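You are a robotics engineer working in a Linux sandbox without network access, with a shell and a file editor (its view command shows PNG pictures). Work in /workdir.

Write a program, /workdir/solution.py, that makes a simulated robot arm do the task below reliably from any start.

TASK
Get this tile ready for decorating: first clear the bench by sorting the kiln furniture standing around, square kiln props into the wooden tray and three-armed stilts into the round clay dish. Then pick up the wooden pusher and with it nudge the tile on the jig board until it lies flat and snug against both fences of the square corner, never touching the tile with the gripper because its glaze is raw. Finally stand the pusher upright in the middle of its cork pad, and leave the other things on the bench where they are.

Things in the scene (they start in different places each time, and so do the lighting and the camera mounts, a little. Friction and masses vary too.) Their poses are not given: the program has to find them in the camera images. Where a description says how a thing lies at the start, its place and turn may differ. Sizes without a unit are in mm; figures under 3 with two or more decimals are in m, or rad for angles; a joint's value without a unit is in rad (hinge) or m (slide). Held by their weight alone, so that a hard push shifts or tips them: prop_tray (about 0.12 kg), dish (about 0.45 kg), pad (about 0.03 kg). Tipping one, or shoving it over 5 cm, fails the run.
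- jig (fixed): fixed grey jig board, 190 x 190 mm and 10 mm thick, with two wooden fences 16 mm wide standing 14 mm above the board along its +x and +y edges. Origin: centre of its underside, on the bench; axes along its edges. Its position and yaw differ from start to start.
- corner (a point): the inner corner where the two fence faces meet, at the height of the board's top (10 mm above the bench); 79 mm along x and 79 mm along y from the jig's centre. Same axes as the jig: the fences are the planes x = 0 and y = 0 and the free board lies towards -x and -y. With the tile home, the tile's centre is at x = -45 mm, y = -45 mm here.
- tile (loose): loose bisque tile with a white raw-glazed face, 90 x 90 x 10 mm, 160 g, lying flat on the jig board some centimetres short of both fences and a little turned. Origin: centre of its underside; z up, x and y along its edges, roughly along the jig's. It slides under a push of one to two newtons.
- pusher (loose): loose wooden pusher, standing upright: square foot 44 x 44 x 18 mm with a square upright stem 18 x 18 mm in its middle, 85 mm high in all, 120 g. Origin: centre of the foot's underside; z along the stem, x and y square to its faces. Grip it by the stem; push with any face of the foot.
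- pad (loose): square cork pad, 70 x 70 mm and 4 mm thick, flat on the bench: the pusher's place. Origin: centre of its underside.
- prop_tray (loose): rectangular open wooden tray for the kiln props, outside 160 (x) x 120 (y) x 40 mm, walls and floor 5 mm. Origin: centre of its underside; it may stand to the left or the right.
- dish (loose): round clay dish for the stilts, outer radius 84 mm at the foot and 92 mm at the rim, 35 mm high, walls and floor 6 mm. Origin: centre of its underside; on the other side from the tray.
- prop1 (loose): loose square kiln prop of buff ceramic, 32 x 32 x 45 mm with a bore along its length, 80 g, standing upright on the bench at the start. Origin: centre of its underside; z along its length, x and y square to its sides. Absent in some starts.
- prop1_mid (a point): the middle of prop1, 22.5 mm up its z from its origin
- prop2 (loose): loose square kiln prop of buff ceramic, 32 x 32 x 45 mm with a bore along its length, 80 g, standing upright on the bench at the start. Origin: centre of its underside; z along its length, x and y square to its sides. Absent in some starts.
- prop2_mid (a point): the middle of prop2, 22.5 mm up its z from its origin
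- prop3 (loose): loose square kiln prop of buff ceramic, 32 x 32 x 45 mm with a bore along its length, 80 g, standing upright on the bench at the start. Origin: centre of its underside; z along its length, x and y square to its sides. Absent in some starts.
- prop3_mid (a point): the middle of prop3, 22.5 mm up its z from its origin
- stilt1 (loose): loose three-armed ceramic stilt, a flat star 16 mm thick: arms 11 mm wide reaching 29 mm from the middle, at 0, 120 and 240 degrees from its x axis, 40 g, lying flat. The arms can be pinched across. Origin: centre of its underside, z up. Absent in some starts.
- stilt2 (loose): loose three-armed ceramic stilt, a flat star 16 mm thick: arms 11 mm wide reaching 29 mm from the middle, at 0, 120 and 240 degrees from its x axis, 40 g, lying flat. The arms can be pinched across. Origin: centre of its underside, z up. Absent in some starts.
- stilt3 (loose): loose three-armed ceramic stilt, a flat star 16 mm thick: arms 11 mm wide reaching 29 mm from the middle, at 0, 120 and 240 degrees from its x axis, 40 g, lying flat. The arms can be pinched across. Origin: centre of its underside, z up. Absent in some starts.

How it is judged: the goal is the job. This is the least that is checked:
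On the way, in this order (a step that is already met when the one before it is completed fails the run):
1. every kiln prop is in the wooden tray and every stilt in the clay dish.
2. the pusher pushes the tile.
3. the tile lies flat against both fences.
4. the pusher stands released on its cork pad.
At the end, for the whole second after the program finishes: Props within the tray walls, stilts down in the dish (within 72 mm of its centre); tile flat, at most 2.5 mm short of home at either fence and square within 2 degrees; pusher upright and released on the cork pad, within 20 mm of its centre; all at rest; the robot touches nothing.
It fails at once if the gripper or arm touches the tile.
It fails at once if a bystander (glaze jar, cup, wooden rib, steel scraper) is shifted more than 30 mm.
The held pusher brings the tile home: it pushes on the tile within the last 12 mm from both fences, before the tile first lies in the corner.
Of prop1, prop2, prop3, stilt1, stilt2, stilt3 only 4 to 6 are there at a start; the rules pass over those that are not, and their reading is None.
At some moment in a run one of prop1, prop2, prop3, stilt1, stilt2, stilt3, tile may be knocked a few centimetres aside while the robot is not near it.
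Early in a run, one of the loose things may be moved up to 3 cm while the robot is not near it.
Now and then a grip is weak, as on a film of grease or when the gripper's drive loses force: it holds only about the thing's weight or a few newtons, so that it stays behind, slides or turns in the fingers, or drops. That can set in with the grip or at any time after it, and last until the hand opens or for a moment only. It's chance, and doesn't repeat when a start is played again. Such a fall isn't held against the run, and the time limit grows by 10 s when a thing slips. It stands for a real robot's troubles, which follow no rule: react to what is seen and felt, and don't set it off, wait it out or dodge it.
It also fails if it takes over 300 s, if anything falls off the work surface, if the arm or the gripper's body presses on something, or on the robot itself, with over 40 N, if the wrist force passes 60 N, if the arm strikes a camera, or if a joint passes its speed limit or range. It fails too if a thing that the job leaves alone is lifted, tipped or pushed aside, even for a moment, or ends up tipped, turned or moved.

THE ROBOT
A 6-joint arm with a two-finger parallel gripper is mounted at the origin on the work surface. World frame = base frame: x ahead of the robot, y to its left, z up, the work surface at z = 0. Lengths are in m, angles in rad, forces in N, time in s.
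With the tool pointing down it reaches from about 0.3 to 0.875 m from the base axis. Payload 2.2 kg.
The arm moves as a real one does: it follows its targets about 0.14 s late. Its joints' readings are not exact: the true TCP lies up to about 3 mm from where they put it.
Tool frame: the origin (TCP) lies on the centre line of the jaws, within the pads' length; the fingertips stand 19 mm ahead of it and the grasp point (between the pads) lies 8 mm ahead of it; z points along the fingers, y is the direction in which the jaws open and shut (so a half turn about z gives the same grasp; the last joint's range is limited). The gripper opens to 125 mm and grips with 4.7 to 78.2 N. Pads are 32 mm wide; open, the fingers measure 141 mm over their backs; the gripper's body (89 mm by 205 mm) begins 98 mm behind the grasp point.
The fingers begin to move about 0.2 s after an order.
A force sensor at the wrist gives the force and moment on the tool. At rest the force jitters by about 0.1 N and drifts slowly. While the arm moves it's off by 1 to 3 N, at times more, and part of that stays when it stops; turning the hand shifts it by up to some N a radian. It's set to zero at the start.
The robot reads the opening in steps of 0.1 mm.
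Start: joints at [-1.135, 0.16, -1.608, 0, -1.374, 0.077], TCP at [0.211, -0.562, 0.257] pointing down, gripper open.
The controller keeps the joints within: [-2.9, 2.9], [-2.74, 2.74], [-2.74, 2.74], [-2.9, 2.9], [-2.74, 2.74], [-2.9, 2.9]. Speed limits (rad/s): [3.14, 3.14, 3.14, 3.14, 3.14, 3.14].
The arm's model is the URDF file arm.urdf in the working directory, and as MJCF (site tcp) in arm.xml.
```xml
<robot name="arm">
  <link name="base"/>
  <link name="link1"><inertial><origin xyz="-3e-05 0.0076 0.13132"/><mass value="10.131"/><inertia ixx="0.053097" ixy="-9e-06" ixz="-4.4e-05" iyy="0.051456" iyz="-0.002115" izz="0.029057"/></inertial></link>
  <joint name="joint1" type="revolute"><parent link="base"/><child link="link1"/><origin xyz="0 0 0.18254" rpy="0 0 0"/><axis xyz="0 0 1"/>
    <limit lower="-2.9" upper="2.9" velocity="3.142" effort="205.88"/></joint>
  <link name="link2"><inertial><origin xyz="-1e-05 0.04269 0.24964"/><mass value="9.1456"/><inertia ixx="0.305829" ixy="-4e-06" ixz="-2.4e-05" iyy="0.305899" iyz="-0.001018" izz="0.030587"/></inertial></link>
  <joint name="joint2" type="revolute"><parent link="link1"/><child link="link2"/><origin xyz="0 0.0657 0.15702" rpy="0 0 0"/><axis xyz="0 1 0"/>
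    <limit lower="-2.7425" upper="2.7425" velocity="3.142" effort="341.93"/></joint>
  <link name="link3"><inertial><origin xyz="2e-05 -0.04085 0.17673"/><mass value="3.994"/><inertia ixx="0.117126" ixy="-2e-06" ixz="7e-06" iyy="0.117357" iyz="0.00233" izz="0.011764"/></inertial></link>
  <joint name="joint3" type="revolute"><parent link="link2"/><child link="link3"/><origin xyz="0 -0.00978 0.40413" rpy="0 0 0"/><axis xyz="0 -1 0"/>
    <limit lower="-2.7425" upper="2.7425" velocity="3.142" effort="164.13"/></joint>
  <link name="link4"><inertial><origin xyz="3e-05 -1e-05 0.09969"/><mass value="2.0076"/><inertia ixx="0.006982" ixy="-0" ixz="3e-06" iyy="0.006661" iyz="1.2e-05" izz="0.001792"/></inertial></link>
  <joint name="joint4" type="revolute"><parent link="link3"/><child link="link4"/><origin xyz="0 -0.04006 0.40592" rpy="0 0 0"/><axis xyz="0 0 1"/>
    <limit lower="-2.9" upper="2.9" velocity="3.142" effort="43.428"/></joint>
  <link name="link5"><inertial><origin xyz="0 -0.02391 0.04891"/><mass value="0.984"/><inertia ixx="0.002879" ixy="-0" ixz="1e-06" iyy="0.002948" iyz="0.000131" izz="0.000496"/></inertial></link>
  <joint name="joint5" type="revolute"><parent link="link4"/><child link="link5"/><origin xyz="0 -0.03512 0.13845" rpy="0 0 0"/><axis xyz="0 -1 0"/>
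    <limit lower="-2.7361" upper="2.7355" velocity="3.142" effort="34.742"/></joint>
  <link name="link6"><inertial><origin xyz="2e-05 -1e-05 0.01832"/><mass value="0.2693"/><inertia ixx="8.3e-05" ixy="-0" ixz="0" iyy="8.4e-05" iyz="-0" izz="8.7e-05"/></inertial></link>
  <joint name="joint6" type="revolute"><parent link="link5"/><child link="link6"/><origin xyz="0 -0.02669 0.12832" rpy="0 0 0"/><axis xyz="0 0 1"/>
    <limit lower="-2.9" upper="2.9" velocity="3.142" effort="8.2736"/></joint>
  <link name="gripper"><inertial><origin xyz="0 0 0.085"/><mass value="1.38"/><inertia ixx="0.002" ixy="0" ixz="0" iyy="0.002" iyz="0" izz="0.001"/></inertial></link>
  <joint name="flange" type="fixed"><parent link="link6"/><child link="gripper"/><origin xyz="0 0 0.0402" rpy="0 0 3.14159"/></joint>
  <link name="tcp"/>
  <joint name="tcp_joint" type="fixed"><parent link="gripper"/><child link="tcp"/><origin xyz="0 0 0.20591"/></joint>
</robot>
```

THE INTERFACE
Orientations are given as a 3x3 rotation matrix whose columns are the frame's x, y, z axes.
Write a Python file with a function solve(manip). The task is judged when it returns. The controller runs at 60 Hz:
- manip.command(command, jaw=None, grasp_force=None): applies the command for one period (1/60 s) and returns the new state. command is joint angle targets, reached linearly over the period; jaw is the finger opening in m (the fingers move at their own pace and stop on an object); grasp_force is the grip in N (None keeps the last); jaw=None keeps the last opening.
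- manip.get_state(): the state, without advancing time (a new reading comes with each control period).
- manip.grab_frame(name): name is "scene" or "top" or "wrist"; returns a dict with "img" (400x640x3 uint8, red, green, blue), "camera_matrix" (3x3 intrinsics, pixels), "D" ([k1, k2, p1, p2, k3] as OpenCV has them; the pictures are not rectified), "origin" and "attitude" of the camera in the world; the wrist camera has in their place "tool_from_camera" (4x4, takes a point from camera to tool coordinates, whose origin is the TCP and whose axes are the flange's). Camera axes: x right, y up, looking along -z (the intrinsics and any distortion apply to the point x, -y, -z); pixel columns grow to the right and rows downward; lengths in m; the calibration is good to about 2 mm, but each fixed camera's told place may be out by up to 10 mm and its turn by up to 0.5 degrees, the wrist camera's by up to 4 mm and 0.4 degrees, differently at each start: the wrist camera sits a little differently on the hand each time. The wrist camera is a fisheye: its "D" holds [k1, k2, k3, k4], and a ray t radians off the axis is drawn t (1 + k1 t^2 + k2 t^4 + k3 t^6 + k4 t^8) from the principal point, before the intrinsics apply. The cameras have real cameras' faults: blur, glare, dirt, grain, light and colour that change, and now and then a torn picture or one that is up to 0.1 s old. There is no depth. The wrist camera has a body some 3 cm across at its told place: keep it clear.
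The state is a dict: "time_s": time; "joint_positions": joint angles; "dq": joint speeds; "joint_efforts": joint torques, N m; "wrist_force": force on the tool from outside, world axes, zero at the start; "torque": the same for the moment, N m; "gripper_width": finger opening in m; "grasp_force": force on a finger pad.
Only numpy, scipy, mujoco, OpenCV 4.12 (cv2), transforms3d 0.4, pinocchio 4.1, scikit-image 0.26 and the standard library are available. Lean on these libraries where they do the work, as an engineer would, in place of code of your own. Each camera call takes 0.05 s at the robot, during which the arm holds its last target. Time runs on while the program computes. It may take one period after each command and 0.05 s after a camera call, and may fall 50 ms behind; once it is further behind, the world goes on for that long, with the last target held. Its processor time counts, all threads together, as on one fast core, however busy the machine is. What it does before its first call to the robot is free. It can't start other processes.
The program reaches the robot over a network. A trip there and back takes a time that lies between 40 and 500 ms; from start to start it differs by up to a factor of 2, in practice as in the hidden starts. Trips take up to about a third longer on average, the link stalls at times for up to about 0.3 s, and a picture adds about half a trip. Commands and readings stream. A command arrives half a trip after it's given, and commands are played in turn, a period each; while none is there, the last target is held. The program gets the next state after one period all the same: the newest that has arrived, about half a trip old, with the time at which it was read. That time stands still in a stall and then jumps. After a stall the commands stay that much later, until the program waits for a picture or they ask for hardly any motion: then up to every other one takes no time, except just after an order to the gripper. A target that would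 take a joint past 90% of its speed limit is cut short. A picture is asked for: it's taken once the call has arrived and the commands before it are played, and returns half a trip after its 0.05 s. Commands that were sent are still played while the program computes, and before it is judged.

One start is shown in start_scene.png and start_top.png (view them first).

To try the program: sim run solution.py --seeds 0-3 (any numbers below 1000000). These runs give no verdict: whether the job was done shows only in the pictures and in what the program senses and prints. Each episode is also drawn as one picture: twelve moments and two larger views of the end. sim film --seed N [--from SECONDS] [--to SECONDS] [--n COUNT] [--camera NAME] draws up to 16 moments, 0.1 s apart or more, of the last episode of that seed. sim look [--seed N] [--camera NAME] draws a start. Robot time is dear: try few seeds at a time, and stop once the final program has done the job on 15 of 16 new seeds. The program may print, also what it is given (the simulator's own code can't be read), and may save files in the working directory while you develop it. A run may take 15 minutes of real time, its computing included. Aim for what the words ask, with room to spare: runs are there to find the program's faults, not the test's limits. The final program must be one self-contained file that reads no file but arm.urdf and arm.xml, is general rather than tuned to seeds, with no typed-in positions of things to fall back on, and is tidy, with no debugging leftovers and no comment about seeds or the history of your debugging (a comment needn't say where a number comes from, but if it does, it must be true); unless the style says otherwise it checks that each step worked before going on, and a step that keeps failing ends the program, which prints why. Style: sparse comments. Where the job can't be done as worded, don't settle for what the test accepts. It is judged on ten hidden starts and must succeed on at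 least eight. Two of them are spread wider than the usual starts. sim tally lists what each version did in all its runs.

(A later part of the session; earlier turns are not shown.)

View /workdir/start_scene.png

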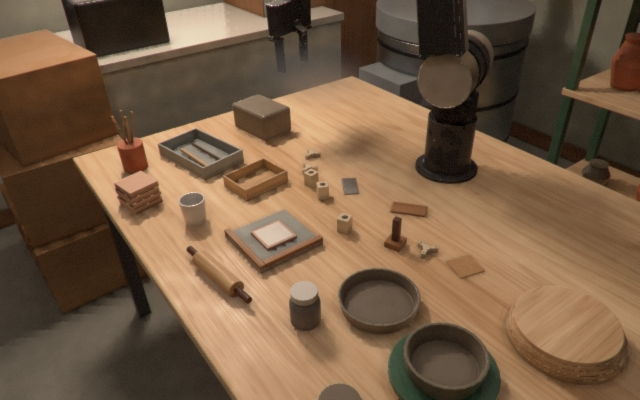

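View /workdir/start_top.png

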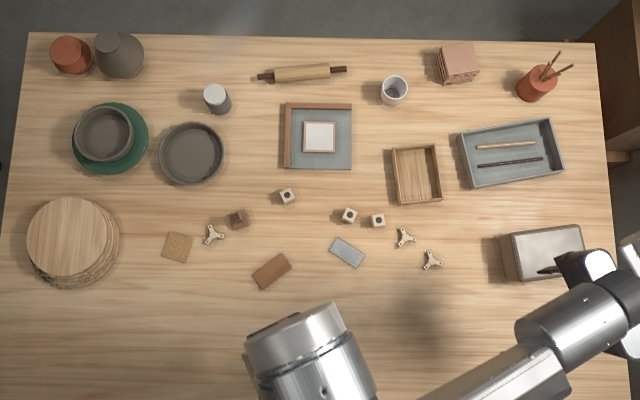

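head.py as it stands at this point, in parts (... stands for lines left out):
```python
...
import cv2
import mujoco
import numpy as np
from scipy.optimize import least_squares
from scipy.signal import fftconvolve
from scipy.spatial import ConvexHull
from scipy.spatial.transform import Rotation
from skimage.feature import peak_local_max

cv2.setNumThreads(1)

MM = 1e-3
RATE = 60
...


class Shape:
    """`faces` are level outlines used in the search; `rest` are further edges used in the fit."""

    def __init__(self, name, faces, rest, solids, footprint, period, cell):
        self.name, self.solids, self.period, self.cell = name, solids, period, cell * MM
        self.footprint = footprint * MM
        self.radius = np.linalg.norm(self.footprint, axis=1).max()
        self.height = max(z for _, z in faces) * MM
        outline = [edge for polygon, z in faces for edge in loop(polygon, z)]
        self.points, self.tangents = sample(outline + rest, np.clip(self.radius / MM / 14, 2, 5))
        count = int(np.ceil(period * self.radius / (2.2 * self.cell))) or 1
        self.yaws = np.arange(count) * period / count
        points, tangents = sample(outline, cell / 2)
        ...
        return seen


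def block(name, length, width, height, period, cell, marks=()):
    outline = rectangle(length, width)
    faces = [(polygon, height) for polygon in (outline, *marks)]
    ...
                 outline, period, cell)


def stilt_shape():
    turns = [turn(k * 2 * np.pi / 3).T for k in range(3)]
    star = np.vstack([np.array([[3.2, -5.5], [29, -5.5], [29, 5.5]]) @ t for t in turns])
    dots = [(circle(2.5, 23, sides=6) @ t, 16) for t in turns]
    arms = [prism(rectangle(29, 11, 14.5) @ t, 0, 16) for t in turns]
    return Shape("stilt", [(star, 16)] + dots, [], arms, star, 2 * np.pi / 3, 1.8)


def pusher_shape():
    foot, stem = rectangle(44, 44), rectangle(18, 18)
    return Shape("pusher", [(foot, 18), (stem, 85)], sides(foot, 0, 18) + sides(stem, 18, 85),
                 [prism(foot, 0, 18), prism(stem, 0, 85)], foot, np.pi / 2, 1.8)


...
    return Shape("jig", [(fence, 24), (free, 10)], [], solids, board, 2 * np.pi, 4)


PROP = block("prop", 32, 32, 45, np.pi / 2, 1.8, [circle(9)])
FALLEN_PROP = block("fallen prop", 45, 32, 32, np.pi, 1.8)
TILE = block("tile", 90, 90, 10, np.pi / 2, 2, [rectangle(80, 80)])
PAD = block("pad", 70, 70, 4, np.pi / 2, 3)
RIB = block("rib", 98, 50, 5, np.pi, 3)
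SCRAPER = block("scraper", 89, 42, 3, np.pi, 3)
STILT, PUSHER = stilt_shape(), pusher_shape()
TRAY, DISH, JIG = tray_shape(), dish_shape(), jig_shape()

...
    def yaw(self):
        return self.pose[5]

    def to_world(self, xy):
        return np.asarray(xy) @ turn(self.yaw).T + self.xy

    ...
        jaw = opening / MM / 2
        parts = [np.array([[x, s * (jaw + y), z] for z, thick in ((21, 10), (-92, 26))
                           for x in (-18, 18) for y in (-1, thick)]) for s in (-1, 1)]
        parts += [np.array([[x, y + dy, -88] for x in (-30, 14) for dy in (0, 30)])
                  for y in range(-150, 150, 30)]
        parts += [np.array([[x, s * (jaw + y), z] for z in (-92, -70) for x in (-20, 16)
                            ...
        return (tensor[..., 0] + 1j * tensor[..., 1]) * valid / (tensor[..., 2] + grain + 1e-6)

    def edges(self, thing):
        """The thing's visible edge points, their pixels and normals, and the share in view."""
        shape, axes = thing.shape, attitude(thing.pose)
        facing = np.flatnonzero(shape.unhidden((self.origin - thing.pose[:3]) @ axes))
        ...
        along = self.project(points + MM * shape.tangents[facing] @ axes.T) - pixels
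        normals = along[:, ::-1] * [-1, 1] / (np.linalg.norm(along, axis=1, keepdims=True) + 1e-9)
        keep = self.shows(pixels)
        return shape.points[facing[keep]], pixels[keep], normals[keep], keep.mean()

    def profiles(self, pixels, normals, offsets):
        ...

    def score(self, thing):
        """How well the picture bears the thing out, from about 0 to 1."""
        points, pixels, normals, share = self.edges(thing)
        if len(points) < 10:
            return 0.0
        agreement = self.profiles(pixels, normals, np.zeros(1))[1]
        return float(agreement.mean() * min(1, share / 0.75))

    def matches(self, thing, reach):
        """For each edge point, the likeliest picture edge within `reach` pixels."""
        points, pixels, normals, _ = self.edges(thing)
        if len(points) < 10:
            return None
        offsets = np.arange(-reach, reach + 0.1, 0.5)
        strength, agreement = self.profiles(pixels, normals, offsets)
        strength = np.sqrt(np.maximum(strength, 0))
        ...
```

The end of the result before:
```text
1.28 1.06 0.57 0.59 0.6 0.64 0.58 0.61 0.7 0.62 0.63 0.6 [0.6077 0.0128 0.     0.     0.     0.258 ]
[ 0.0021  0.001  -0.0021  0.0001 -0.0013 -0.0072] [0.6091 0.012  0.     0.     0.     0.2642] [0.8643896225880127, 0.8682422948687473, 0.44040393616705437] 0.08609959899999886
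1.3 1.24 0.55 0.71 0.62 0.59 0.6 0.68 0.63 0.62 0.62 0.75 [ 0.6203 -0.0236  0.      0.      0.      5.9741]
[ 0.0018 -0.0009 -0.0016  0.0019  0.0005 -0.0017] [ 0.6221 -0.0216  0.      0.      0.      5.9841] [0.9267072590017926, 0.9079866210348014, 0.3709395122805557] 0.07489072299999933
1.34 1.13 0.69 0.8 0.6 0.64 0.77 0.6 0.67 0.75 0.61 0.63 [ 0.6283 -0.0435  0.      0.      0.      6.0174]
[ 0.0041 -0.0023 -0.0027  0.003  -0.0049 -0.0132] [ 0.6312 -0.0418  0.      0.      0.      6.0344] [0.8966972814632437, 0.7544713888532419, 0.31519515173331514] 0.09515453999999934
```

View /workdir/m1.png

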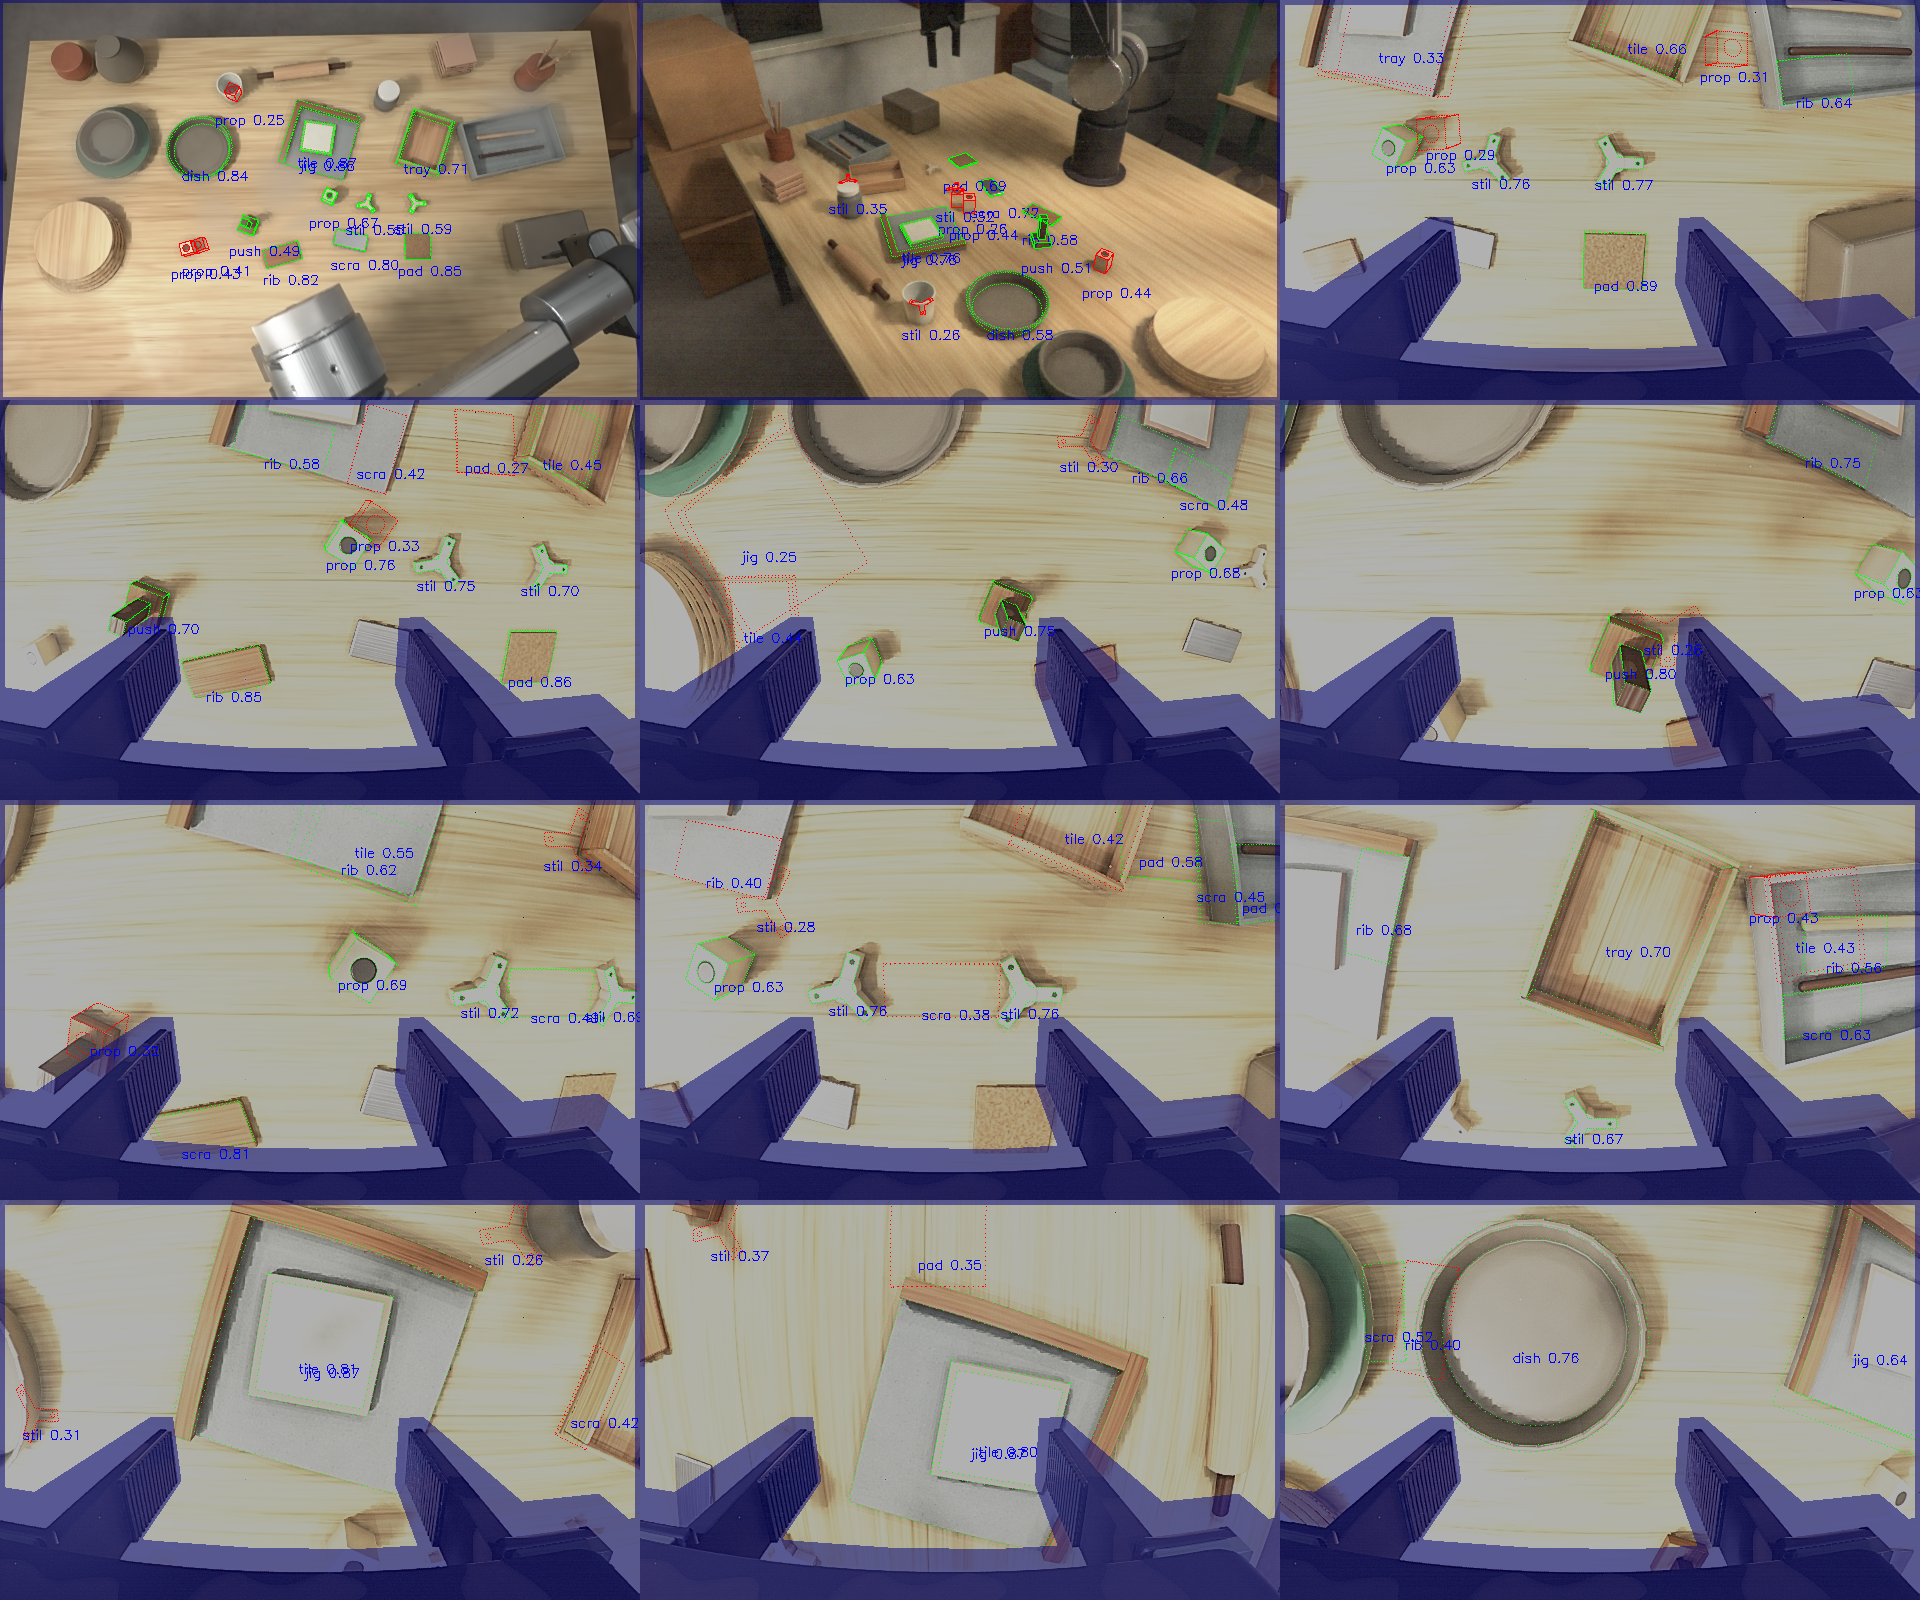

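```bash
cd /workdir; python - <<'E'
s=open('head.py').read()
def rep(a,b):
    global s
    assert a in s,a
    s=s.replace(a,b)
rep("from scipy.optimize","from scipy.ndimage import distance_transform_edt, gaussian_filter1d\nfrom scipy.optimize")
rep("import peak_local_max\n","import peak_local_max\nfrom skimage.graph import route_through_array\nfrom skimage.measure import approximate_polygon, grid_points_in_poly\n")
rep('''    """`faces` are level outlines used in the search; `rest` are further edges used in the fit."""

    def __init__(self, name, faces, rest, solids, footprint, period, cell):
''','''    """`faces` are level outlines used in the search; `rest` are further edges used in the fit.

    `parts` labels the edge points by part; a picture has to bear out every part.
    """

    def __init__(self, name, faces, rest, solids, footprint, period, cell, parts=None):
''')
rep('''        count = int(np.ceil(period''','''        self.parts = parts(*self.points.T / MM) if parts else np.zeros(len(self.points))
        count = int(np.ceil(period''')
a=s.index("def block(");b=s.index("def stilt_shape")
s=s[:a]+'''def block(name, length, width, height, cell, mark=None):
    def parts(x, y, _):
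        if mark is not None:
            return np.maximum(abs(x), abs(y)) < width / 2 - 1
        return 2 * (x / length > y / width) + (x / length > -y / width)

    outline = rectangle(length, width)
    faces = [(polygon, height) for polygon in (outline, mark) if polygon is not None]
    return Shape(name, faces, sides(outline, 0, height), [prism(outline, 0, height)], outline,
                 np.pi / 2 if length == width else np.pi, cell, parts)


'''+s[b:]
rep("star, 2 * np.pi / 3, 1.8)","star, 2 * np.pi / 3, 1.8,\n                 lambda x, y, _: np.rint(np.arctan2(y, x) / (2 * np.pi / 3)))")
rep("foot, np.pi / 2, 1.8)","foot, np.pi / 2, 1.8,\n                 lambda x, y, z: z > 19)")
a=s.index('PROP = block');b=s.index("STILT, PUSHER =")
s=s[:a]+'''PROP = block("prop", 32, 32, 45, 1.8, circle(9))
FALLEN_PROP = block("fallen prop", 45, 32, 32, 1.8)
TILE = block("tile", 90, 90, 10, 2, rectangle(80, 80))
PAD = block("pad", 70, 70, 4, 3)
RIB = block("rib", 98, 50, 5, 3)
SCRAPER = block("scraper", 89, 42, 3, 3)
'''+s[b:]
rep('''points, their pixels and normals, and the share in view."""''','''points (indices), their pixels and normals, the share in view."""''')
rep("return shape.points[facing[keep]], pixels","return facing[keep], pixels")
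rep('''        points, pixels, normals, share = self.edges(thing)
        if len(points) < 10:
            return 0.0
        agreement = self.profiles(pixels, normals, np.zeros(1))[1]
        return float(agreement.mean() * min(1, share / 0.75))''','''        seen, pixels, normals, share = self.edges(thing)
        if len(seen) < 10:
            return 0.0
        agreement = self.profiles(pixels, normals, np.zeros(1))[1][:, 0]
        members = thing.shape.parts[seen] == np.unique(thing.shape.parts)[:, None]
        weakest = (members @ agreement / np.maximum(members.sum(axis=1), 5)).min()
        return float((0.6 * agreement.mean() + 0.4 * weakest) * min(1, share / 0.75))''')
rep('''        points, pixels, normals, _ = self.edges(thing)
        if len(points) < 10:
            return None
''','''        seen, pixels, normals, _ = self.edges(thing)
        if len(seen) < 10:
            return None
        points = thing.shape.points[seen]
''')
rep('''    def to_world(self''','''    @property
    def top(self):
        return self.pose[2] + self.shape.height

    def to_world(self''')
rep("for x in (-30, 14) for dy","for x in (-30, 13) for dy")
open('head.py','w').write(s)
E
cat > tail.py <<'E'


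# ---------------------------------------------------------------- arm

class Arm:
    """Moves the downward-pointing hand, works the jaws and takes pictures."""

    JOINT_SPEED = 1.3
    WIDE = 0.125

    def __init__(self, manip):
        self.model = mujoco.MjModel.from_xml_path("arm.xml")
        self.data = mujoco.MjData(self.model)
        self.manip = manip
        self.state = manip.get_state()
        self.q = np.array(self.state["joint_positions"])
        self.position, axes = self.forward(self.q)
        self.yaw = np.arctan2(axes[1, 0], axes[0, 0])
        self.mount = np.zeros(6)
        self.gripped_width = None
        self.slipped_at = None

    @property
    def width(self):
        return self.state["gripper_width"]

    @property
    def force(self):
        return np.array(self.state["wrist_force"])

    def forward(self, q):
        self.data.qpos[:] = q
        mujoco.mj_kinematics(self.model, self.data)
        site = self.data.site("tcp")
        return site.xpos.copy(), site.xmat.reshape(3, 3).copy()

    def measured(self):
        return self.forward(self.state["joint_positions"])

    def inverse(self, position, yaw, q):
        axes = Rotation.from_euler("xz", [np.pi, yaw]).as_matrix()
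        jacobian = np.zeros((6, 6))
        for _ in range(40):
            now, now_axes = self.forward(q)
            error = np.r_[position - now, Rotation.from_matrix(axes @ now_axes.T).as_rotvec()]
            if abs(error).max() < 1e-5:
                if (abs(q) < self.model.jnt_range[:, 1] - 0.05).all():
                    return q
                break
            mujoco.mj_comPos(self.model, self.data)
            mujoco.mj_jacSite(self.model, self.data, jacobian[:3], jacobian[3:], 0)
            step = np.linalg.solve(jacobian, error)
            q = q + step / max(1, abs(step).max() / 0.4)
        raise Failure(f"the hand cannot reach {np.round(position, 3)}")

    def tick(self, **gripper):
        self.state = self.manip.command(self.q, **gripper)
        if self.gripped_width is not None and self.slipped_at is None:
            if abs(self.width - self.gripped_width) > 3 * MM:
                self.slipped_at = self.measured()[0]

    def hold(self, seconds):
        for _ in range(round(seconds * RATE)):
            self.tick()

    def settle(self):
        """Waits until the readings show the arm at its target."""
        for _ in range(2 * RATE):
            self.tick()
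            arrived = np.linalg.norm(self.measured()[0] - self.position) < 1 * MM
            if arrived and abs(np.array(self.state["dq"])).max() < 0.02:
                return

    def move(self, waypoints, yaw=None, speed=0.45, until=None):
        """Follows the waypoints smoothly. True if `until` stopped it short."""
        path = np.vstack([self.position, waypoints])
        yaws = self.yaw, self.yaw if yaw is None else yaw
        run = np.r_[0, np.cumsum(np.linalg.norm(np.diff(path, axis=0), axis=1) + 1e-9)]
        halfway = self.inverse((path[0] + path[-1]) / 2, np.mean(yaws), self.q)
        swing = abs(self.inverse(path[-1], yaws[1], halfway) - self.q).max()
        seconds = 1.5 * max(run[-1] / speed, swing / self.JOINT_SPEED, 0.9 * run[-1] ** 0.5, 0.1)
        phase = np.clip(np.arange(-6, seconds * RATE + 7) / (seconds * RATE), 0, 1)
        share = phase ** 2 * (3 - 2 * phase)
        track = [np.interp(share * run[-1], run, axis) for axis in path.T]
        track = gaussian_filter1d(np.array(track + [np.interp(share, [0, 1], yaws)]), 2.5,
                                  mode="nearest", truncate=2.4)
        for *position, self.yaw in track.T:
            self.position = np.array(position)
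            self.q = self.inverse(self.position, self.yaw, self.q)
            self.tick()
            if until and until():
                return True
        return False

    def move_z(self, z, **options):
        return self.move([*self.position[:2], z], **options)

    def creep(self, target, speed, limit):
        """Moves slowly towards the target until that takes `limit` newtons. True if it did."""
        self.settle()
        start, unloaded = self.position, self.force
        length = np.linalg.norm(target - start)
        direction = (target - start) / length

        def blocked():
            return (unloaded - self.force) @ direction > limit

        for share in np.linspace(0, 1, int(length / speed * RATE) + 2):
            self.position = start + share * (target - start)
            self.q = self.inverse(self.position, self.yaw, self.q)
            self.tick()
            if blocked():
                return True
        return False

    def set_jaws(self, opening):
        self.gripped_width = None
        self.tick(jaw=opening)

    def open_jaws(self, opening):
        self.set_jaws(opening)
        for _ in range(3 * RATE):
            if abs(self.width - opening) < 1.5 * MM:
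                return
            self.tick()

    def close_jaws(self, force):
        """Closes until the fingers stand still, and returns the opening."""
        opening, steady = self.width, 0
        self.tick(jaw=0.0, grasp_force=force)
        for _ in range(4 * RATE):
            before = self.state
            self.tick()
            if self.state["time_s"] > before["time_s"]:
                still = abs(self.width - before["gripper_width"]) < 0.15 * MM
                steady = steady + 1 if still and self.width < opening - 2 * MM else 0
            if steady >= 12:
                break
        self.gripped_width, self.slipped_at = self.width, None
        return self.width

    def look(self):
        self.hold(0.3)
        frame = self.manip.grab_frame("wrist")
        self.tick()
        return View(frame, self.measured(), self.width, self.mount)


# ---------------------------------------------------------------- the bench

HOVER, SURVEY = 0.15, 0.23
LIKELY, SURE = 0.40, 0.48
HOME = {PROP: TRAY, FALLEN_PROP: TRAY, STILT: DISH}
FLOOR = {TRAY: TRAY_FLOOR, DISH: DISH_FLOOR, JIG: BOARD_TOP, PAD: PAD_TOP}
WALL = {TRAY: 5 * MM, DISH: 13 * MM}
FENCE, HALF_TILE, HALF_FOOT = 79 * MM, 45 * MM, 22 * MM


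@dataclass
class Grip:
    xy: np.ndarray
    yaw: float
    width: float
    tips: float
    play: float

    def fingers(self):
        """The outlines of the opened fingers."""
        inner = self.width / 2 + self.play
        points = [[x, side * y] for side in (-1, 1) for y in (inner, inner + 9 * MM)
                  for x in np.linspace(-16 * MM, 16 * MM, 5)]
        return points @ turn(self.yaw).T + self.xy


def wrist_yaw(yaw, xy):
    """Of the two turns of the hand that give the same grasp, the one facing away from the base."""
    outward = np.arctan2(xy[1], xy[0])
    return outward + wrap(yaw - outward, np.pi)


def grips(thing):
    """Ways to take a thing, each with a handicap in m of clearance."""
    # turn of the hand, grasp point, width, height of the fingertips, handicap
    quarter = np.pi / 2
    if thing.shape is STILT:
        arms = np.arange(3) * 2 * np.pi / 3
        # One pad on an arm's tip and the other in the notch opposite; or across an arm.
        ways = [(a + quarter, 6.7 * heading(a), 44.6, 4.5, 0) for a in arms]
        ways += [(a, 23 * heading(a), 11, 4.5, 4) for a in arms]
    elif thing.shape is FALLEN_PROP:
        ways = [(0, (0, 0), 32, 10, 0), (quarter, (0, 0), 45, 10, 2)]
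    elif thing.shape is PROP:
        ways = [(a, (0, 0), 32, 20, 0) for a in (0, quarter)]
    else:
        ways = [(a, (0, 0), 18, 30, 0) for a in (0, quarter)]
    for angle, point, width, tips, handicap in ways:
        xy = thing.to_world(np.array(point) * MM)
        for play, tight in ((11, 0), (5, 5)):
            yield (Grip(xy, wrist_yaw(thing.yaw + angle, xy), width * MM,
                        thing.pose[2] + tips * MM, play * MM), (handicap + tight) * MM)


class Bench:
    """What is known of the things on the bench."""

    def __init__(self):
        self.known = {}
        self.furniture = []

    def __getitem__(self, shape):
        return self.known[shape]

    def things(self):
        return list(self.known.values()) + self.furniture

    def under(self, xy):
        """The tray, dish, jig or pad at this place, if any."""
        for shape in FLOOR:
            if shape in self.known and self[shape].gap(xy)[0] < 0:
                return shape
        return None

    def floor(self, xy):
        return FLOOR.get(self.under(xy), 0.0)

    def unsorted(self):
        return [thing for thing in self.furniture if self.under(thing.xy) is not HOME[thing.shape]]

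    def find(self, view, shapes, centre, span, least=SURE, count=3):
        """Things of these shapes near `centre`, each standing on whatever lies under it."""
        found = []
        for shape in shapes:
            z = self.floor(centre) if np.max(span) < 0.1 and shape not in FLOOR else 0.0
            for thing in view.search(shape, centre, span, z, count):
                floor = 0.0 if shape in FLOOR else self.floor(thing.xy)
                if floor != z:
                    ray = thing.pose[:3] + [0, 0, shape.height] - view.origin
                    thing.pose[:3] += ray * (floor - z) / ray[2]
                    thing = view.fit(thing)
                found.append(thing)
        return distinct([thing for thing in found if thing.score >= least])

    def note(self, found):
        """Takes fresh sightings of furniture in place of older ones; returns those that are new."""
        def same(a, b):
            return distance(a.xy, b.xy) < 22 * MM

        found = [thing for thing in found if thing.shape in HOME]
        new = [thing for thing in found if not any(same(thing, old) for old in self.furniture)]
        self.furniture = found + [old for old in self.furniture
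                                  if not any(same(thing, old) for thing in found)]
        return new

    def clearance(self, points, z, ignore=None):
        """The least distance from the points to anything that reaches up to about height z."""
        least = np.inf
        for thing in self.things():
            if thing is ignore or thing.top < z - 4 * MM:
                continue
            gap = thing.gap(points)
            if thing.shape in WALL:
                gap = np.maximum(gap, -gap - WALL[thing.shape])
            elif thing.shape is JIG and z > BOARD_TOP + 4 * MM:
                gap = np.maximum(gap, FENCE - thing.to_local(points).max(axis=1))
            least = min(least, gap.min())
        return least

    def best_grip(self, thing, yaw):
        """The grip with room for the fingers that needs the least turn from `yaw`, if any."""
        rated = []
        for grip, handicap in grips(thing):
            room = self.clearance(grip.fingers(), grip.tips, thing)
            if room > 1.5 * MM:
                rated.append((min(room, 14 * MM) - handicap - MM * abs(grip.yaw - yaw), grip))
        return max(rated, key=lambda pair: pair[0])[1] if rated else None

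    def route(self, start, goal, radius, avoid):
        """A way round the things to avoid, and the height of the tallest thing it passes over."""
        cell, corner, size = 0.005, np.array([0.1, -0.7]), (160, 280)
        x, y = np.indices(size) * cell + corner[:, None, None]
        cost = 1.0 + 40 * (np.hypot(x, y) < 0.31) + 40 * (x > max(start[0], goal[0]) + 0.03)
        heights = np.zeros(size)
        for thing in self.things():
            inside = grid_points_in_poly(size, (thing.to_world(thing.shape.footprint) - corner) / cell)
            if inside.any():
                gap = distance_transform_edt(~inside) * cell
                heights = np.maximum(heights, thing.top * (gap < radius + cell))
                cost += 12 * (thing in avoid) * np.clip((radius + 0.025 - gap) / 0.015, 0, 1)
        ends = [np.rint((xy - corner) / cell).astype(int) for xy in (start, goal)]
        cells = np.array(route_through_array(cost, *ends)[0])
        way = approximate_polygon(cells, 1.5)[1:-1] * cell + corner
        return np.vstack([way, goal]), heights[tuple(cells.T)].max()


# ---------------------------------------------------------------- the job

class Slip(Exception):
    """The pusher has moved in the fingers or left them."""


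class Job:
    LIGHT_GRIP, FIRM_GRIP = 12, 40
    CARRY_Z, PUSH_Z = 18 * MM, 13.5 * MM
    SNUG_GAP, SNUG_ANGLE = 1.1 * MM, np.radians(1.0)

    def __init__(self, manip):
        self.arm = Arm(manip)
        self.bench = Bench()
        self.lost = []
        self.in_hand = None

    def say(self, text):
        print(f"[{self.arm.state['time_s']:5.1f} s] {text}")

    def run(self):
        self.locate_fixtures()
        self.survey()
        self.sort_furniture()
        for _ in range(3):
            self.with_pusher(self.seat_tile, self.park_pusher)
            if self.tile_is_home(self.look_at(self.bench[JIG].xy, self.bench[JIG].yaw, Arm.WIDE)):
                self.say("done: furniture sorted, tile home, pusher on its pad")
                return
        raise Failure("the tile does not stay in the corner")

    # ------------------------------------------------------------ looking

    def look_at(self, xy, yaw=None, opening=None, z=HOVER):
        arm = self.arm
        if arm.position[2] < HOVER - MM:
            arm.move_z(HOVER)
        if opening is not None:
            arm.set_jaws(opening)
        arm.move([*xy, z], yaw)
        return arm.look()

    def relocate(self, shape, view, span=0.05):
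        """Updates where a known thing is. False if the picture does not show it."""
        found = self.bench.find(view, [shape], self.bench[shape].xy, span)
        if found:
            self.bench.known[shape] = found[0]
        return bool(found)

    def inspect(self, shape, yaw=0.0, opening=Arm.WIDE):
        """Looks at a known thing from above, from other sides if need be."""
        for attempt, swing in enumerate((0, 0.6, -0.6)):
            view = self.look_at(self.bench[shape].xy, yaw + swing, opening)
            if self.relocate(shape, view, 0.05 + 0.02 * attempt):
                return view
        raise Failure(f"the {shape.name} cannot be made out")

    def locate_fixtures(self):
        """Finds jig, tray and dish with the fixed cameras, and calibrates the wrist camera."""
        arm, bench = self.arm, self.bench
        for camera in ("top", "scene", "top", "scene"):
            unsure = [s for s in (JIG, TRAY, DISH) if s not in bench.known or bench[s].score < 0.6]
            if not unsure:
                break
            view = View(arm.manip.grab_frame(camera))
            for shape in unsure:
                found = bench.find(view, [shape], np.array([0.55, 0]), (0.22, 0.46), LIKELY)
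                if found and (shape not in bench.known or found[0].score > bench[shape].score):
                    bench.known[shape] = found[0]
        for shape in (JIG, TRAY, DISH):
            if shape not in bench.known:
                raise Failure(f"no {shape.name} to be seen")
        arm.move_z(SURVEY + 0.02)
        views = [self.look_at(bench[JIG].xy - [0.04, 0.08], 0.0, Arm.WIDE, SURVEY + 0.02)]
        if not self.relocate(JIG, views[0]):
            views = [self.inspect(JIG)]
        for yaw in (-1.2, 1.2):
            views.append(self.look_at(bench[JIG].xy, yaw, z=HOVER))
        views.append(self.look_at(bench[JIG].xy + [0, 0.06], 0.0))
        arm.mount = calibrate(bench[JIG], views)
        self.say(f"mount {arm.mount.round(4)} {[round(v.score(bench[JIG]), 2) for v in views]}")
        self.find_tile(views[-1]) or self.find_tile(views[0])

    def sweep(self, shapes, rows=(0.42,)):
        """Everything of these shapes seen on a pass over the bench."""
        found = []
        for x in rows:
            side = 1 if self.arm.position[1] > 0 else -1
            for y in side * np.array([0.3, 0.1, -0.1, -0.3]):
                view = self.look_at((x, y), 0.0, 0.0, SURVEY)
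                for shape in shapes:
                    found += self.bench.find(view, [shape], np.array([x - 0.01, y]), (0.17, 0.22),
                                             LIKELY, 4 if shape in HOME else 2)
        return distinct([thing for thing in found if self.bench.under(thing.xy) in (None, PAD)
                         or thing.shape in HOME and thing.score > SURE])

    def survey(self):
        bench, singles = self.bench, (PUSHER, PAD, RIB, SCRAPER)
        for rows in ((0.42,), (0.35, 0.52)):
            found = self.sweep((PROP, STILT) + singles, rows)
            bench.note(found)
            for thing in found:
                if thing.shape in singles and thing.score > SURE:
                    bench.known.setdefault(thing.shape, thing)
            if PUSHER in bench.known and PAD in bench.known and len(bench.furniture) >= 4:
                break
        self.say("seen: " + ", ".join(f"{t.shape.name} {t.xy.round(3)} {t.score:.2f}" for t in bench.things()))
        for shape in (PUSHER, PAD):
            if shape not in bench.known:
                raise Failure(f"no {shape.name} to be seen")

    # ------------------------------------------------------------ sorting

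    def furniture_near(self, view, xy, span, fallen=False):
        shapes = (PROP, STILT, PUSHER) + (FALLEN_PROP,) * fallen
        found = self.bench.find(view, shapes, xy, span, count=4)
        return [thing for thing in found if thing.shape in HOME]

    def sort_furniture(self):
        bench = self.bench
        for _ in range(24):
            if not bench.unsorted():
                self.check_bench()
                if not bench.unsorted():
                    self.say("the bench is clear")
                    return
            thing = min(bench.unsorted(), key=lambda thing: distance(thing.xy, self.arm.position)
                        + (bench.best_grip(thing, 0.0) is None))
            self.sort_one(thing)
        raise Failure("the kiln furniture cannot be sorted")

    def check_bench(self):
        """Sweeps the bench for what was overlooked or lost."""
        shapes = (PROP, STILT, PUSHER, FALLEN_PROP)
        for rows in ((0.42,), (0.62, 0.33)):
            found = [thing for thing in self.sweep(shapes, rows) if thing.score > SURE]
            for thing in self.bench.note(found):
                self.say(f"sweep {thing.shape.name} {thing.xy.round(3)} {thing.score:.2f}")
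                if HOME[thing.shape] in self.lost:
                    self.lost.remove(HOME[thing.shape])
            if not self.lost or self.bench.unsorted():
                return
        raise Failure(f"a piece for the {self.lost[0].name} fell and cannot be found")

    def sight(self, thing):
        """A fresh close-up of a piece of furniture, or None if it is not about there."""
        bench, home = self.bench, HOME[thing.shape]
        grip = bench.best_grip(thing, self.arm.yaw)
        yaw = grip.yaw if grip else 0.0
        bench.furniture.remove(thing)
        for swing, span in ((0, 0.06), (-np.copysign(0.9, yaw), 0.095)):
            view = self.look_at(thing.xy - 0.015 * heading(yaw + swing), yaw + swing, 0.1)
            found = self.furniture_near(view, thing.xy, span, swing or thing.shape is FALLEN_PROP)
            new = bench.note(found)
            fitting = [piece for piece in new if HOME[piece.shape] is home]
            if fitting:
                for shape in (PUSHER, PAD):
                    if distance(bench[shape].xy, thing.xy) < 0.12:
                        self.relocate(shape, view, 0.04)
                return min(fitting, key=lambda piece: distance(piece.xy, thing.xy))
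        return None

    def take(self, grip, force):
        """Closes the hand on a thing. False, with the hand open again, if it does not fit."""
        arm = self.arm
        arm.set_jaws(grip.width + 2 * grip.play)
        arm.move([*grip.xy, HOVER - 0.015], grip.yaw)
        arm.move_z(grip.tips + FINGERTIP, speed=0.2)
        arm.hold(0.1)
        width = arm.close_jaws(force)
        self.say(f"width {width / MM:.1f} of {grip.width / MM:.1f} force {arm.force.round(1)} {arm.state['grasp_force']}")
        if abs(width - grip.width) < 5 * MM:
            return True
        arm.open_jaws(grip.width + 2 * grip.play)
        return False

    def sort_one(self, thing):
        arm, bench = self.arm, self.bench
        name, thing = thing.shape.name, self.sight(thing)
        if thing is None:
            self.say(f"no {name} there after all")
            return
        if thing not in bench.unsorted():
            return
        self.say(f"{thing.shape.name} {thing.pose.round(3)} {thing.score:.2f}")
        grip = bench.best_grip(thing, arm.yaw)
        if grip is None or not self.take(grip, self.LIGHT_GRIP):
            self.say(f"no hold on the {name}")
            return
        bench.furniture.remove(thing)
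        home = HOME[thing.shape]
        placed = self.deliver(thing, grip)
        if placed is None:
            self.say(f"the {name} slipped out of the hand")
            self.recover(home, arm.slipped_at[:2])
            return
        view = self.inspect(home, arm.yaw)
        new = bench.note(self.furniture_near(view, bench[home].xy, 0.075, thing.shape is FALLEN_PROP))
        if any(HOME[piece.shape] is home for piece in new):
            self.say(f"{name} is in the {home.name} {[(round(t.score, 2), (t.xy - placed).round(4)) for t in new]}")
        else:
            self.recover(home, placed)

    def free_slot(self, thing, grip):
        """Where the hand should be, and how turned, to set the held thing down in its container."""
        container = self.bench[HOME[thing.shape]]
        if container.shape is TRAY:
            slots = [(container.to_world((x * MM, y * MM)), container.yaw)
                     for y in (0, 20, -20) for x in (46, -46, 0)]
        else:
            slots = [(container.xy + 38 * MM * heading(angle), angle)
                     for offset in (0, 60, 30, 90)
                     for angle in np.radians([offset, offset + 120, offset + 240])]
        outline = (thing.to_world(thing.shape.footprint) - grip.xy) @ turn(grip.yaw)
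        rated = []
        for rank, (xy, yaw) in enumerate(slots):
            yaw = wrist_yaw(yaw, xy)
            xy = xy - turn(yaw) @ outline.mean(axis=0)
            slot = Grip(xy, yaw, grip.width, 0.0, 5 * MM)
            points = np.vstack([slot.fingers(), outline @ turn(yaw).T + xy, xy])
            room = self.bench.clearance(points, FLOOR[container.shape] + 5 * MM)
            rated.append((min(room, 4 * MM) - rank * 1e-6, slot))
        room, slot = max(rated, key=lambda pair: pair[0])
        rise = FLOOR[container.shape] + 2 * MM - thing.pose[2]
        slot.tips = grip.tips + (rise if room > 0 else container.top + 8 * MM)
        return slot

    def deliver(self, thing, grip):
        """Carries the gripped thing to its container. Where it was let go, or None if it fell."""
        arm, bench, home = self.arm, self.bench, HOME[thing.shape]

        def empty():
            return arm.width < 7 * MM

        slot = self.free_slot(thing, grip)
        avoid = [other for other in bench.known.values() if other is not bench[home]]
        way, tallest = bench.route(grip.xy, slot.xy, 0.04, avoid)
        z = FINGERTIP + grip.tips - thing.pose[2] + max(tallest, PROP.height + TRAY_FLOOR) + 18 * MM
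        arm.move_z(z, speed=0.2)
        arm.move(at_height(way, z), slot.yaw, 0.35, until=empty)
        if not empty():
            self.relocate(home, arm.look(), 0.045)
        if not empty():
            slot = self.free_slot(thing, grip)
            arm.move([*slot.xy, z], slot.yaw)
            sag = 0.0 if arm.slipped_at is None else 15 * MM
            arm.move_z(slot.tips + FINGERTIP + sag, speed=0.15, until=empty)
            arm.hold(0.15)
        fell = empty()
        if not fell:
            arm.open_jaws(max(arm.width, grip.width) + 10 * MM)
        return None if fell else slot.xy

    def recover(self, home, xy):
        """Looks for a piece that was last in the hand above `xy`."""
        bench = self.bench
        for yaw, z, span in ((0.0, HOVER + 0.03, 0.095), (0.7, SURVEY + 0.03, 0.18)):
            view = self.look_at(xy, yaw, Arm.WIDE, z)
            for shape in (TRAY, DISH):
                if distance(bench[shape].xy, xy) < 0.12:
                    self.relocate(shape, view)
            for thing in bench.note(self.furniture_near(view, xy, span, home is TRAY)):
                if HOME[thing.shape] is home:
                    self.say(f"found it again {thing.shape.name} {thing.pose.round(3)} {thing.score:.2f}")
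                    return
        if bench[home].gap(xy)[0] < -0.015:
            self.say(f"it went into the {home.name} and is not to be seen outside it")
        else:
            self.lost.append(home)

    # ------------------------------------------------------------ the pusher

    def with_pusher(self, *steps):
        """Takes the pusher and does the steps, taking it anew whenever it slips."""
        for _ in range(6):
            try:
                self.take_pusher()
                for step in steps:
                    step()
                return
            except Slip as slip:
                self.say(f"{slip}; taking it anew")
                if self.in_hand is not None:
                    self.set_pusher_down()
        raise Failure("the pusher keeps slipping")

    def pusher_pose(self):
        """Where the held pusher should be."""
        arm = self.arm
        xy = arm.position[:2] + turn(arm.yaw) @ self.in_hand[:2]
        return np.array([*xy, arm.position[2] + self.in_hand[2], 0, 0, arm.yaw])

    def hand_for(self, xy, z, yaw):
        """Where the hand goes to bring the underside of the pusher's foot to this place."""
        return np.r_[xy - turn(yaw) @ self.in_hand[:2], z - self.in_hand[2]]

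    def take_pusher(self):
        arm, bench = self.arm, self.bench
        yaw = bench[PUSHER].yaw + wrap(bench[JIG].yaw - bench[PUSHER].yaw + np.pi / 4, np.pi / 2) * 0
        self.inspect(PUSHER, wrap(yaw, np.pi / 2), 0.1)
        pusher = bench[PUSHER]
        grip = bench.best_grip(pusher, wrap(bench[JIG].yaw))
        if grip is None:
            raise Failure("there is no room for the fingers round the pusher")
        if not self.take(grip, self.FIRM_GRIP):
            raise Slip("the pusher was missed")
        del bench.known[PUSHER]
        self.in_hand = np.array([0, 0, pusher.pose[2] - arm.position[2]])
        lift = self.PUSH_Z + MM if bench.under(pusher.xy) is JIG else self.CARRY_Z
        arm.move(self.hand_for(pusher.xy, lift, arm.yaw), speed=0.08)
        self.checked_look()

    def checked_look(self):
        """A picture, having made sure that it shows the pusher well seated in the hand."""
        arm = self.arm
        for _ in range(2):
            view = arm.look()
            if arm.slipped_at is not None:
                raise Slip("the pusher left the fingers")
            expected = Thing(PUSHER, self.pusher_pose())
            expected.pose[:3] += view.tool[0] - arm.position
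            seen = view.fit(expected, list(range(6)), (6, 4, 3, 2))
            shift = seen.pose - expected.pose
            self.say(f"in hand {(shift[:2] @ turn(arm.yaw) / MM).round(1)} {shift[2] / MM:.1f} {np.degrees(shift[3:]).round(1)} {seen.score:.2f}")
            seated = abs(shift[:3]).max() < 5 * MM and abs(shift[3:]).max() < np.radians(5)
            if seated and seen.score > LIKELY:
                return view
        raise Slip("the pusher has moved in the fingers")

    def set_pusher_down(self):
        arm, bench = self.arm, self.bench
        pose = self.pusher_pose()
        pose[2] = bench.floor(pose[:2])
        if arm.width > 7 * MM:
            arm.tick(grasp_force=self.LIGHT_GRIP)
            arm.creep(self.hand_for(pose[:2], pose[2] - 0.5 * MM, arm.yaw), 0.012, 5)
            arm.hold(0.2)
        arm.open_jaws(0.05)
        self.in_hand = None
        bench.known[PUSHER] = Thing(PUSHER, pose)

    def glide(self, way, z, yaw, speed):
        """Moves the held pusher, stopping if it slips or meets something."""
        arm, unloaded = self.arm, self.arm.force

        def trouble():
            return arm.slipped_at is not None or np.linalg.norm(arm.force - unloaded) > 14

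        if arm.move([self.hand_for(xy, z, yaw) for xy in way], yaw, speed, trouble):
            arm.move(arm.measured()[0], speed=0.2)
            raise Slip("the pusher slipped or met something")

    def carry_pusher(self, goal, yaw):
        """Carries the pusher round everything, low over the bench."""
        start = self.pusher_pose()[:2]
        way, tallest = self.bench.route(start, goal, PUSHER.radius, self.bench.things())
        beside_board = self.bench[JIG].gap(np.array([start, goal])).min() < 0.045
        z = self.CARRY_Z if tallest < 0.025 and beside_board else max(self.CARRY_Z, tallest + 8 * MM)
        self.glide([start], z, self.arm.yaw, 0.08)
        self.glide(way, z, yaw, 0.15)

    def doorstep(self, y):
        """The place just off the board's open side, at this y in the jig's frame."""
        return self.bench[JIG].to_world((-0.128, y))

    def find_tile(self, view):
        bench = self.bench
        centre = bench[JIG].to_world((-0.01, -0.01))
        found = view.search(TILE, centre, 0.075, BOARD_TOP)
        if not found or found[0].score < SURE:
            return False
        bench.known[TILE] = found[0]
        return True

    def tile_in_jig(self):
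        """The tile's middle, turn and corners in the jig's frame."""
        jig, tile = self.bench[JIG], self.bench[TILE]
        corners = jig.to_local(tile.to_world(TILE.footprint))
        return jig.to_local(tile.xy), wrap(tile.yaw - jig.yaw, np.pi / 2), corners

    def tile_is_home(self, view):
        if not self.find_tile(view) and not self.find_tile(self.arm.look()):
            raise Failure("the tile cannot be made out")
        middle, angle, _ = self.tile_in_jig()
        gaps = FENCE - HALF_TILE - middle
        j = view.fit(self.bench[JIG])
        self.say(f"tile: {gaps[0] / MM:.1f} and {gaps[1] / MM:.1f} mm short of the fences, "
                 f"turned {np.degrees(angle):.1f} degrees {self.bench[TILE].score:.2f} jig {((j.pose - self.bench[JIG].pose) / MM).round(1)[FLAT]} {j.score:.2f}")
        return gaps.max() < self.SNUG_GAP and abs(angle) < self.SNUG_ANGLE

    def seat_tile(self):
        arm, jig = self.arm, self.bench[JIG]
        yaw = wrap(jig.yaw)
        if self.bench.under(self.pusher_pose()[:2]) is not JIG:
            y = self.tile_in_jig()[0][1] if TILE in self.bench.known else 0.0
            self.carry_pusher(self.doorstep(min(y, 0.035)), yaw)
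        for pushes in range(9):
            if self.tile_is_home(self.checked_look()):
                return
            gaps = FENCE - HALF_TILE - self.tile_in_jig()[0]
            self.push(int(pushes > 0 and gaps[1] > gaps[0]), yaw)
        raise Failure("the tile does not go home")

    def push(self, axis, yaw):
        """Pushes the tile along one axis of the jig until it lies against that fence."""
        arm, jig = self.arm, self.bench[JIG]
        middle, angle, corners = self.tile_in_jig()
        along, across = np.eye(2)[axis], np.eye(2)[1 - axis]
        behind = corners.min(axis=0) - HALF_FOOT - 7 * MM
        # Pushing a little towards the corner that lags turns the tile square on its way.
        lead = np.clip(angle * 0.1, -0.012, 0.012) * (1, -1)[axis]
        lane = min(middle @ across + lead, FENCE - HALF_FOOT - 8 * MM) * across
        here = jig.to_local(self.pusher_pose()[:2])
        way = [behind * along + lane]
        if here[axis] > behind[axis] + 6 * MM:
            way = [behind * across + here * along, behind] + way
        self.glide(jig.to_world(way), self.PUSH_Z, yaw, 0.12)
        flush = FENCE - 2 * HALF_TILE - HALF_FOOT
        free = FENCE - np.ptp(corners[:, axis]) - HALF_FOOT - 2.5 * MM
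        if free > behind[axis]:
            self.glide([jig.to_world(free * along + lane)], self.PUSH_Z, yaw, 0.05)
        end = jig.to_world((flush + 2.5 * MM) * along + lane)
        hit = arm.creep(self.hand_for(end, self.PUSH_Z, yaw), 0.003, 6)
        self.say(f"pushed {axis} {hit} {(jig.to_local(self.pusher_pose()[:2])[axis] - flush) / MM:.1f} {arm.force.round(1)}")
        self.glide([jig.to_world(min(flush - 8 * MM, free) * along + lane)], self.PUSH_Z, yaw, 0.1)

    def park_pusher(self):
        arm, bench = self.arm, self.bench
        here = self.pusher_pose()[:2]
        if bench.under(here) is JIG:
            y = bench[JIG].to_local(here)[1]
            self.glide([self.doorstep(y)], self.PUSH_Z + 2 * MM, arm.yaw, 0.12)
        self.carry_pusher(bench[PAD].xy, arm.yaw)
        self.relocate(PAD, self.checked_look(), 0.04)
        self.glide([bench[PAD].xy], self.pusher_pose()[2], arm.yaw, 0.08)
        self.set_pusher_down()
        view = self.inspect(PUSHER, arm.yaw, 0.1)
        self.relocate(PAD, view, 0.04)
        offset = distance(bench[PUSHER].xy, bench[PAD].xy)
        self.say(f"the pusher stands {offset / MM:.1f} mm from the middle of its pad")
        if offset > 8 * MM:
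            raise Slip("the pusher is off the middle of the pad")


def solve(manip):
    job = Job(manip)
    try:
        job.run()
    except Failure as failure:
        job.say(f"stopped: {failure}")
E
cat > mkdev.sh <<'E'
cat head.py tail.py > solution.py
cat solution.py devhook.py > dev.py
E
cat > devhook.py <<'E'

import pickle, os, copy, traceback
class Spy:
    def __init__(s,m): s.m=m; s.log=[]; s.frames=[]
    def get_state(s): return s.m.get_state()
    def command(s,q,**k):
        st=s.m.command(q,**k); s.log.append((q,k,st)); return st
    def grab_frame(s,n):
        f=s.m.grab_frame(n); s.frames.append(dict(f,name=n,i=len(s.log))); return f
def solve(manip):
    spy=Spy(manip); job=Job(spy)
    try:
        if 'HOOK' in globals(): HOOK(job,spy)
        job.run()
    except Failure as e: job.say(f'stopped: {e}')
    except Exception: print(traceback.format_exc())
    n='data/r%d.pkl'%int(spy.frames[0]['origin'][0]*1e5); print(n)
    pickle.dump(dict(frames=spy.frames,log=spy.log,mount=job.arm.mount,things=[(t.shape.name,t.pose) for t in job.bench.things()]),open(n,'wb'))
E
sh mkdev.sh; time sim run dev.py --seeds 0
```

```text
seed 0: ran (60.3 s, 3.84 s of it while the program computed)
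  peaks (forces smoothed over 0.04 s; joint_speed as a share of its limit): {'wrist_N': 5.98, 'joint_speed': 0.41}
  printed:
    [ 11.9 s] mount [ 0.0032 -0.0033 -0.001  -0.004  -0.0037 -0.0046] [0.93, 0.93, 0.92, 0.9]
    [ 31.4 s] seen: jig [ 0.622 -0.021] 0.92, tray [ 0.614 -0.321] 0.68, dish [0.608 0.32 ] 0.82, tile [ 0.627 -0.017] 0.73, scraper [ 0.333 -0.1  ] 0.83, pad [ 0.314 -0.284] 0.82, rib [0.3   0.094] 0.78, pusher [0.381 0.183] 0.75, prop [ 0.454 -0.045] 0.79, stilt [ 0.431 -0.284] 0.78, stilt [ 0.432 -0.149] 0.77, prop [0.321 0.343] 0.59, prop [ 0.511 -0.462] 0.44
    [ 32.9 s] stilt [ 0.432 -0.284  0.     0.     0.     0.5  ] 0.78
    [ 35.2 s] width 43.5 of 44.6 force [-1.1 -0.1  2.8] 10.40247989796626
    [ 43.1 s] stilt is in the dish [(0.8, array([-0.    ,  0.0074]))]
    [ 44.9 s] prop [0.321 0.341 0.    0.    0.    0.302] 0.69
    [ 47.1 s] width 32.1 of 32.0 force [-0.9 -0.2  1.3] 11.924951523542404
    [ 55.3 s] prop is in the tray [(0.88, array([0.0001, 0.0003]))]
    Traceback (most recent call last):
      File "/workdir/dev.py", line 1183, in solve
        job.run()
        ~~~~~~~^^
      File "/workdir/dev.py", line 743, in run
        self.sort_furniture()
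        ~~~~~~~~~~~~~~~~~~~^^
      File "/workdir/dev.py", line 848, in sort_furniture
        self.sort_one(thing)
        ~~~~~~~~~~~~~^^^^^^^
      File "/workdir/dev.py", line 898, in sort_one
        name, thing = thing.shape.name, self.sight(thing)
                                        ~~~~~~~~~~^^^^^^^
      File "/workdir/dev.py", line 872, in sight
        found = self.furniture_near(view, thing.xy, span, swing or thing.shape is FALLEN_PROP)
      File "/workdir/dev.py", line 834, in furniture_near
        shapes = (PROP, STILT, PUSHER) + (FALLEN_PROP,) * fallen
                                         ~~~~~~~~~~~~~~~^~~~~~~~
    TypeError: can't multiply sequence by non-int of type 'numpy.float64'
    
    data/r23339.pkl
seed 0 drawn, picture: /workdir/pics/film_5_0.png
1 run

real	0m54.282s
user	0m0.032s
sys	0m0.008s
```

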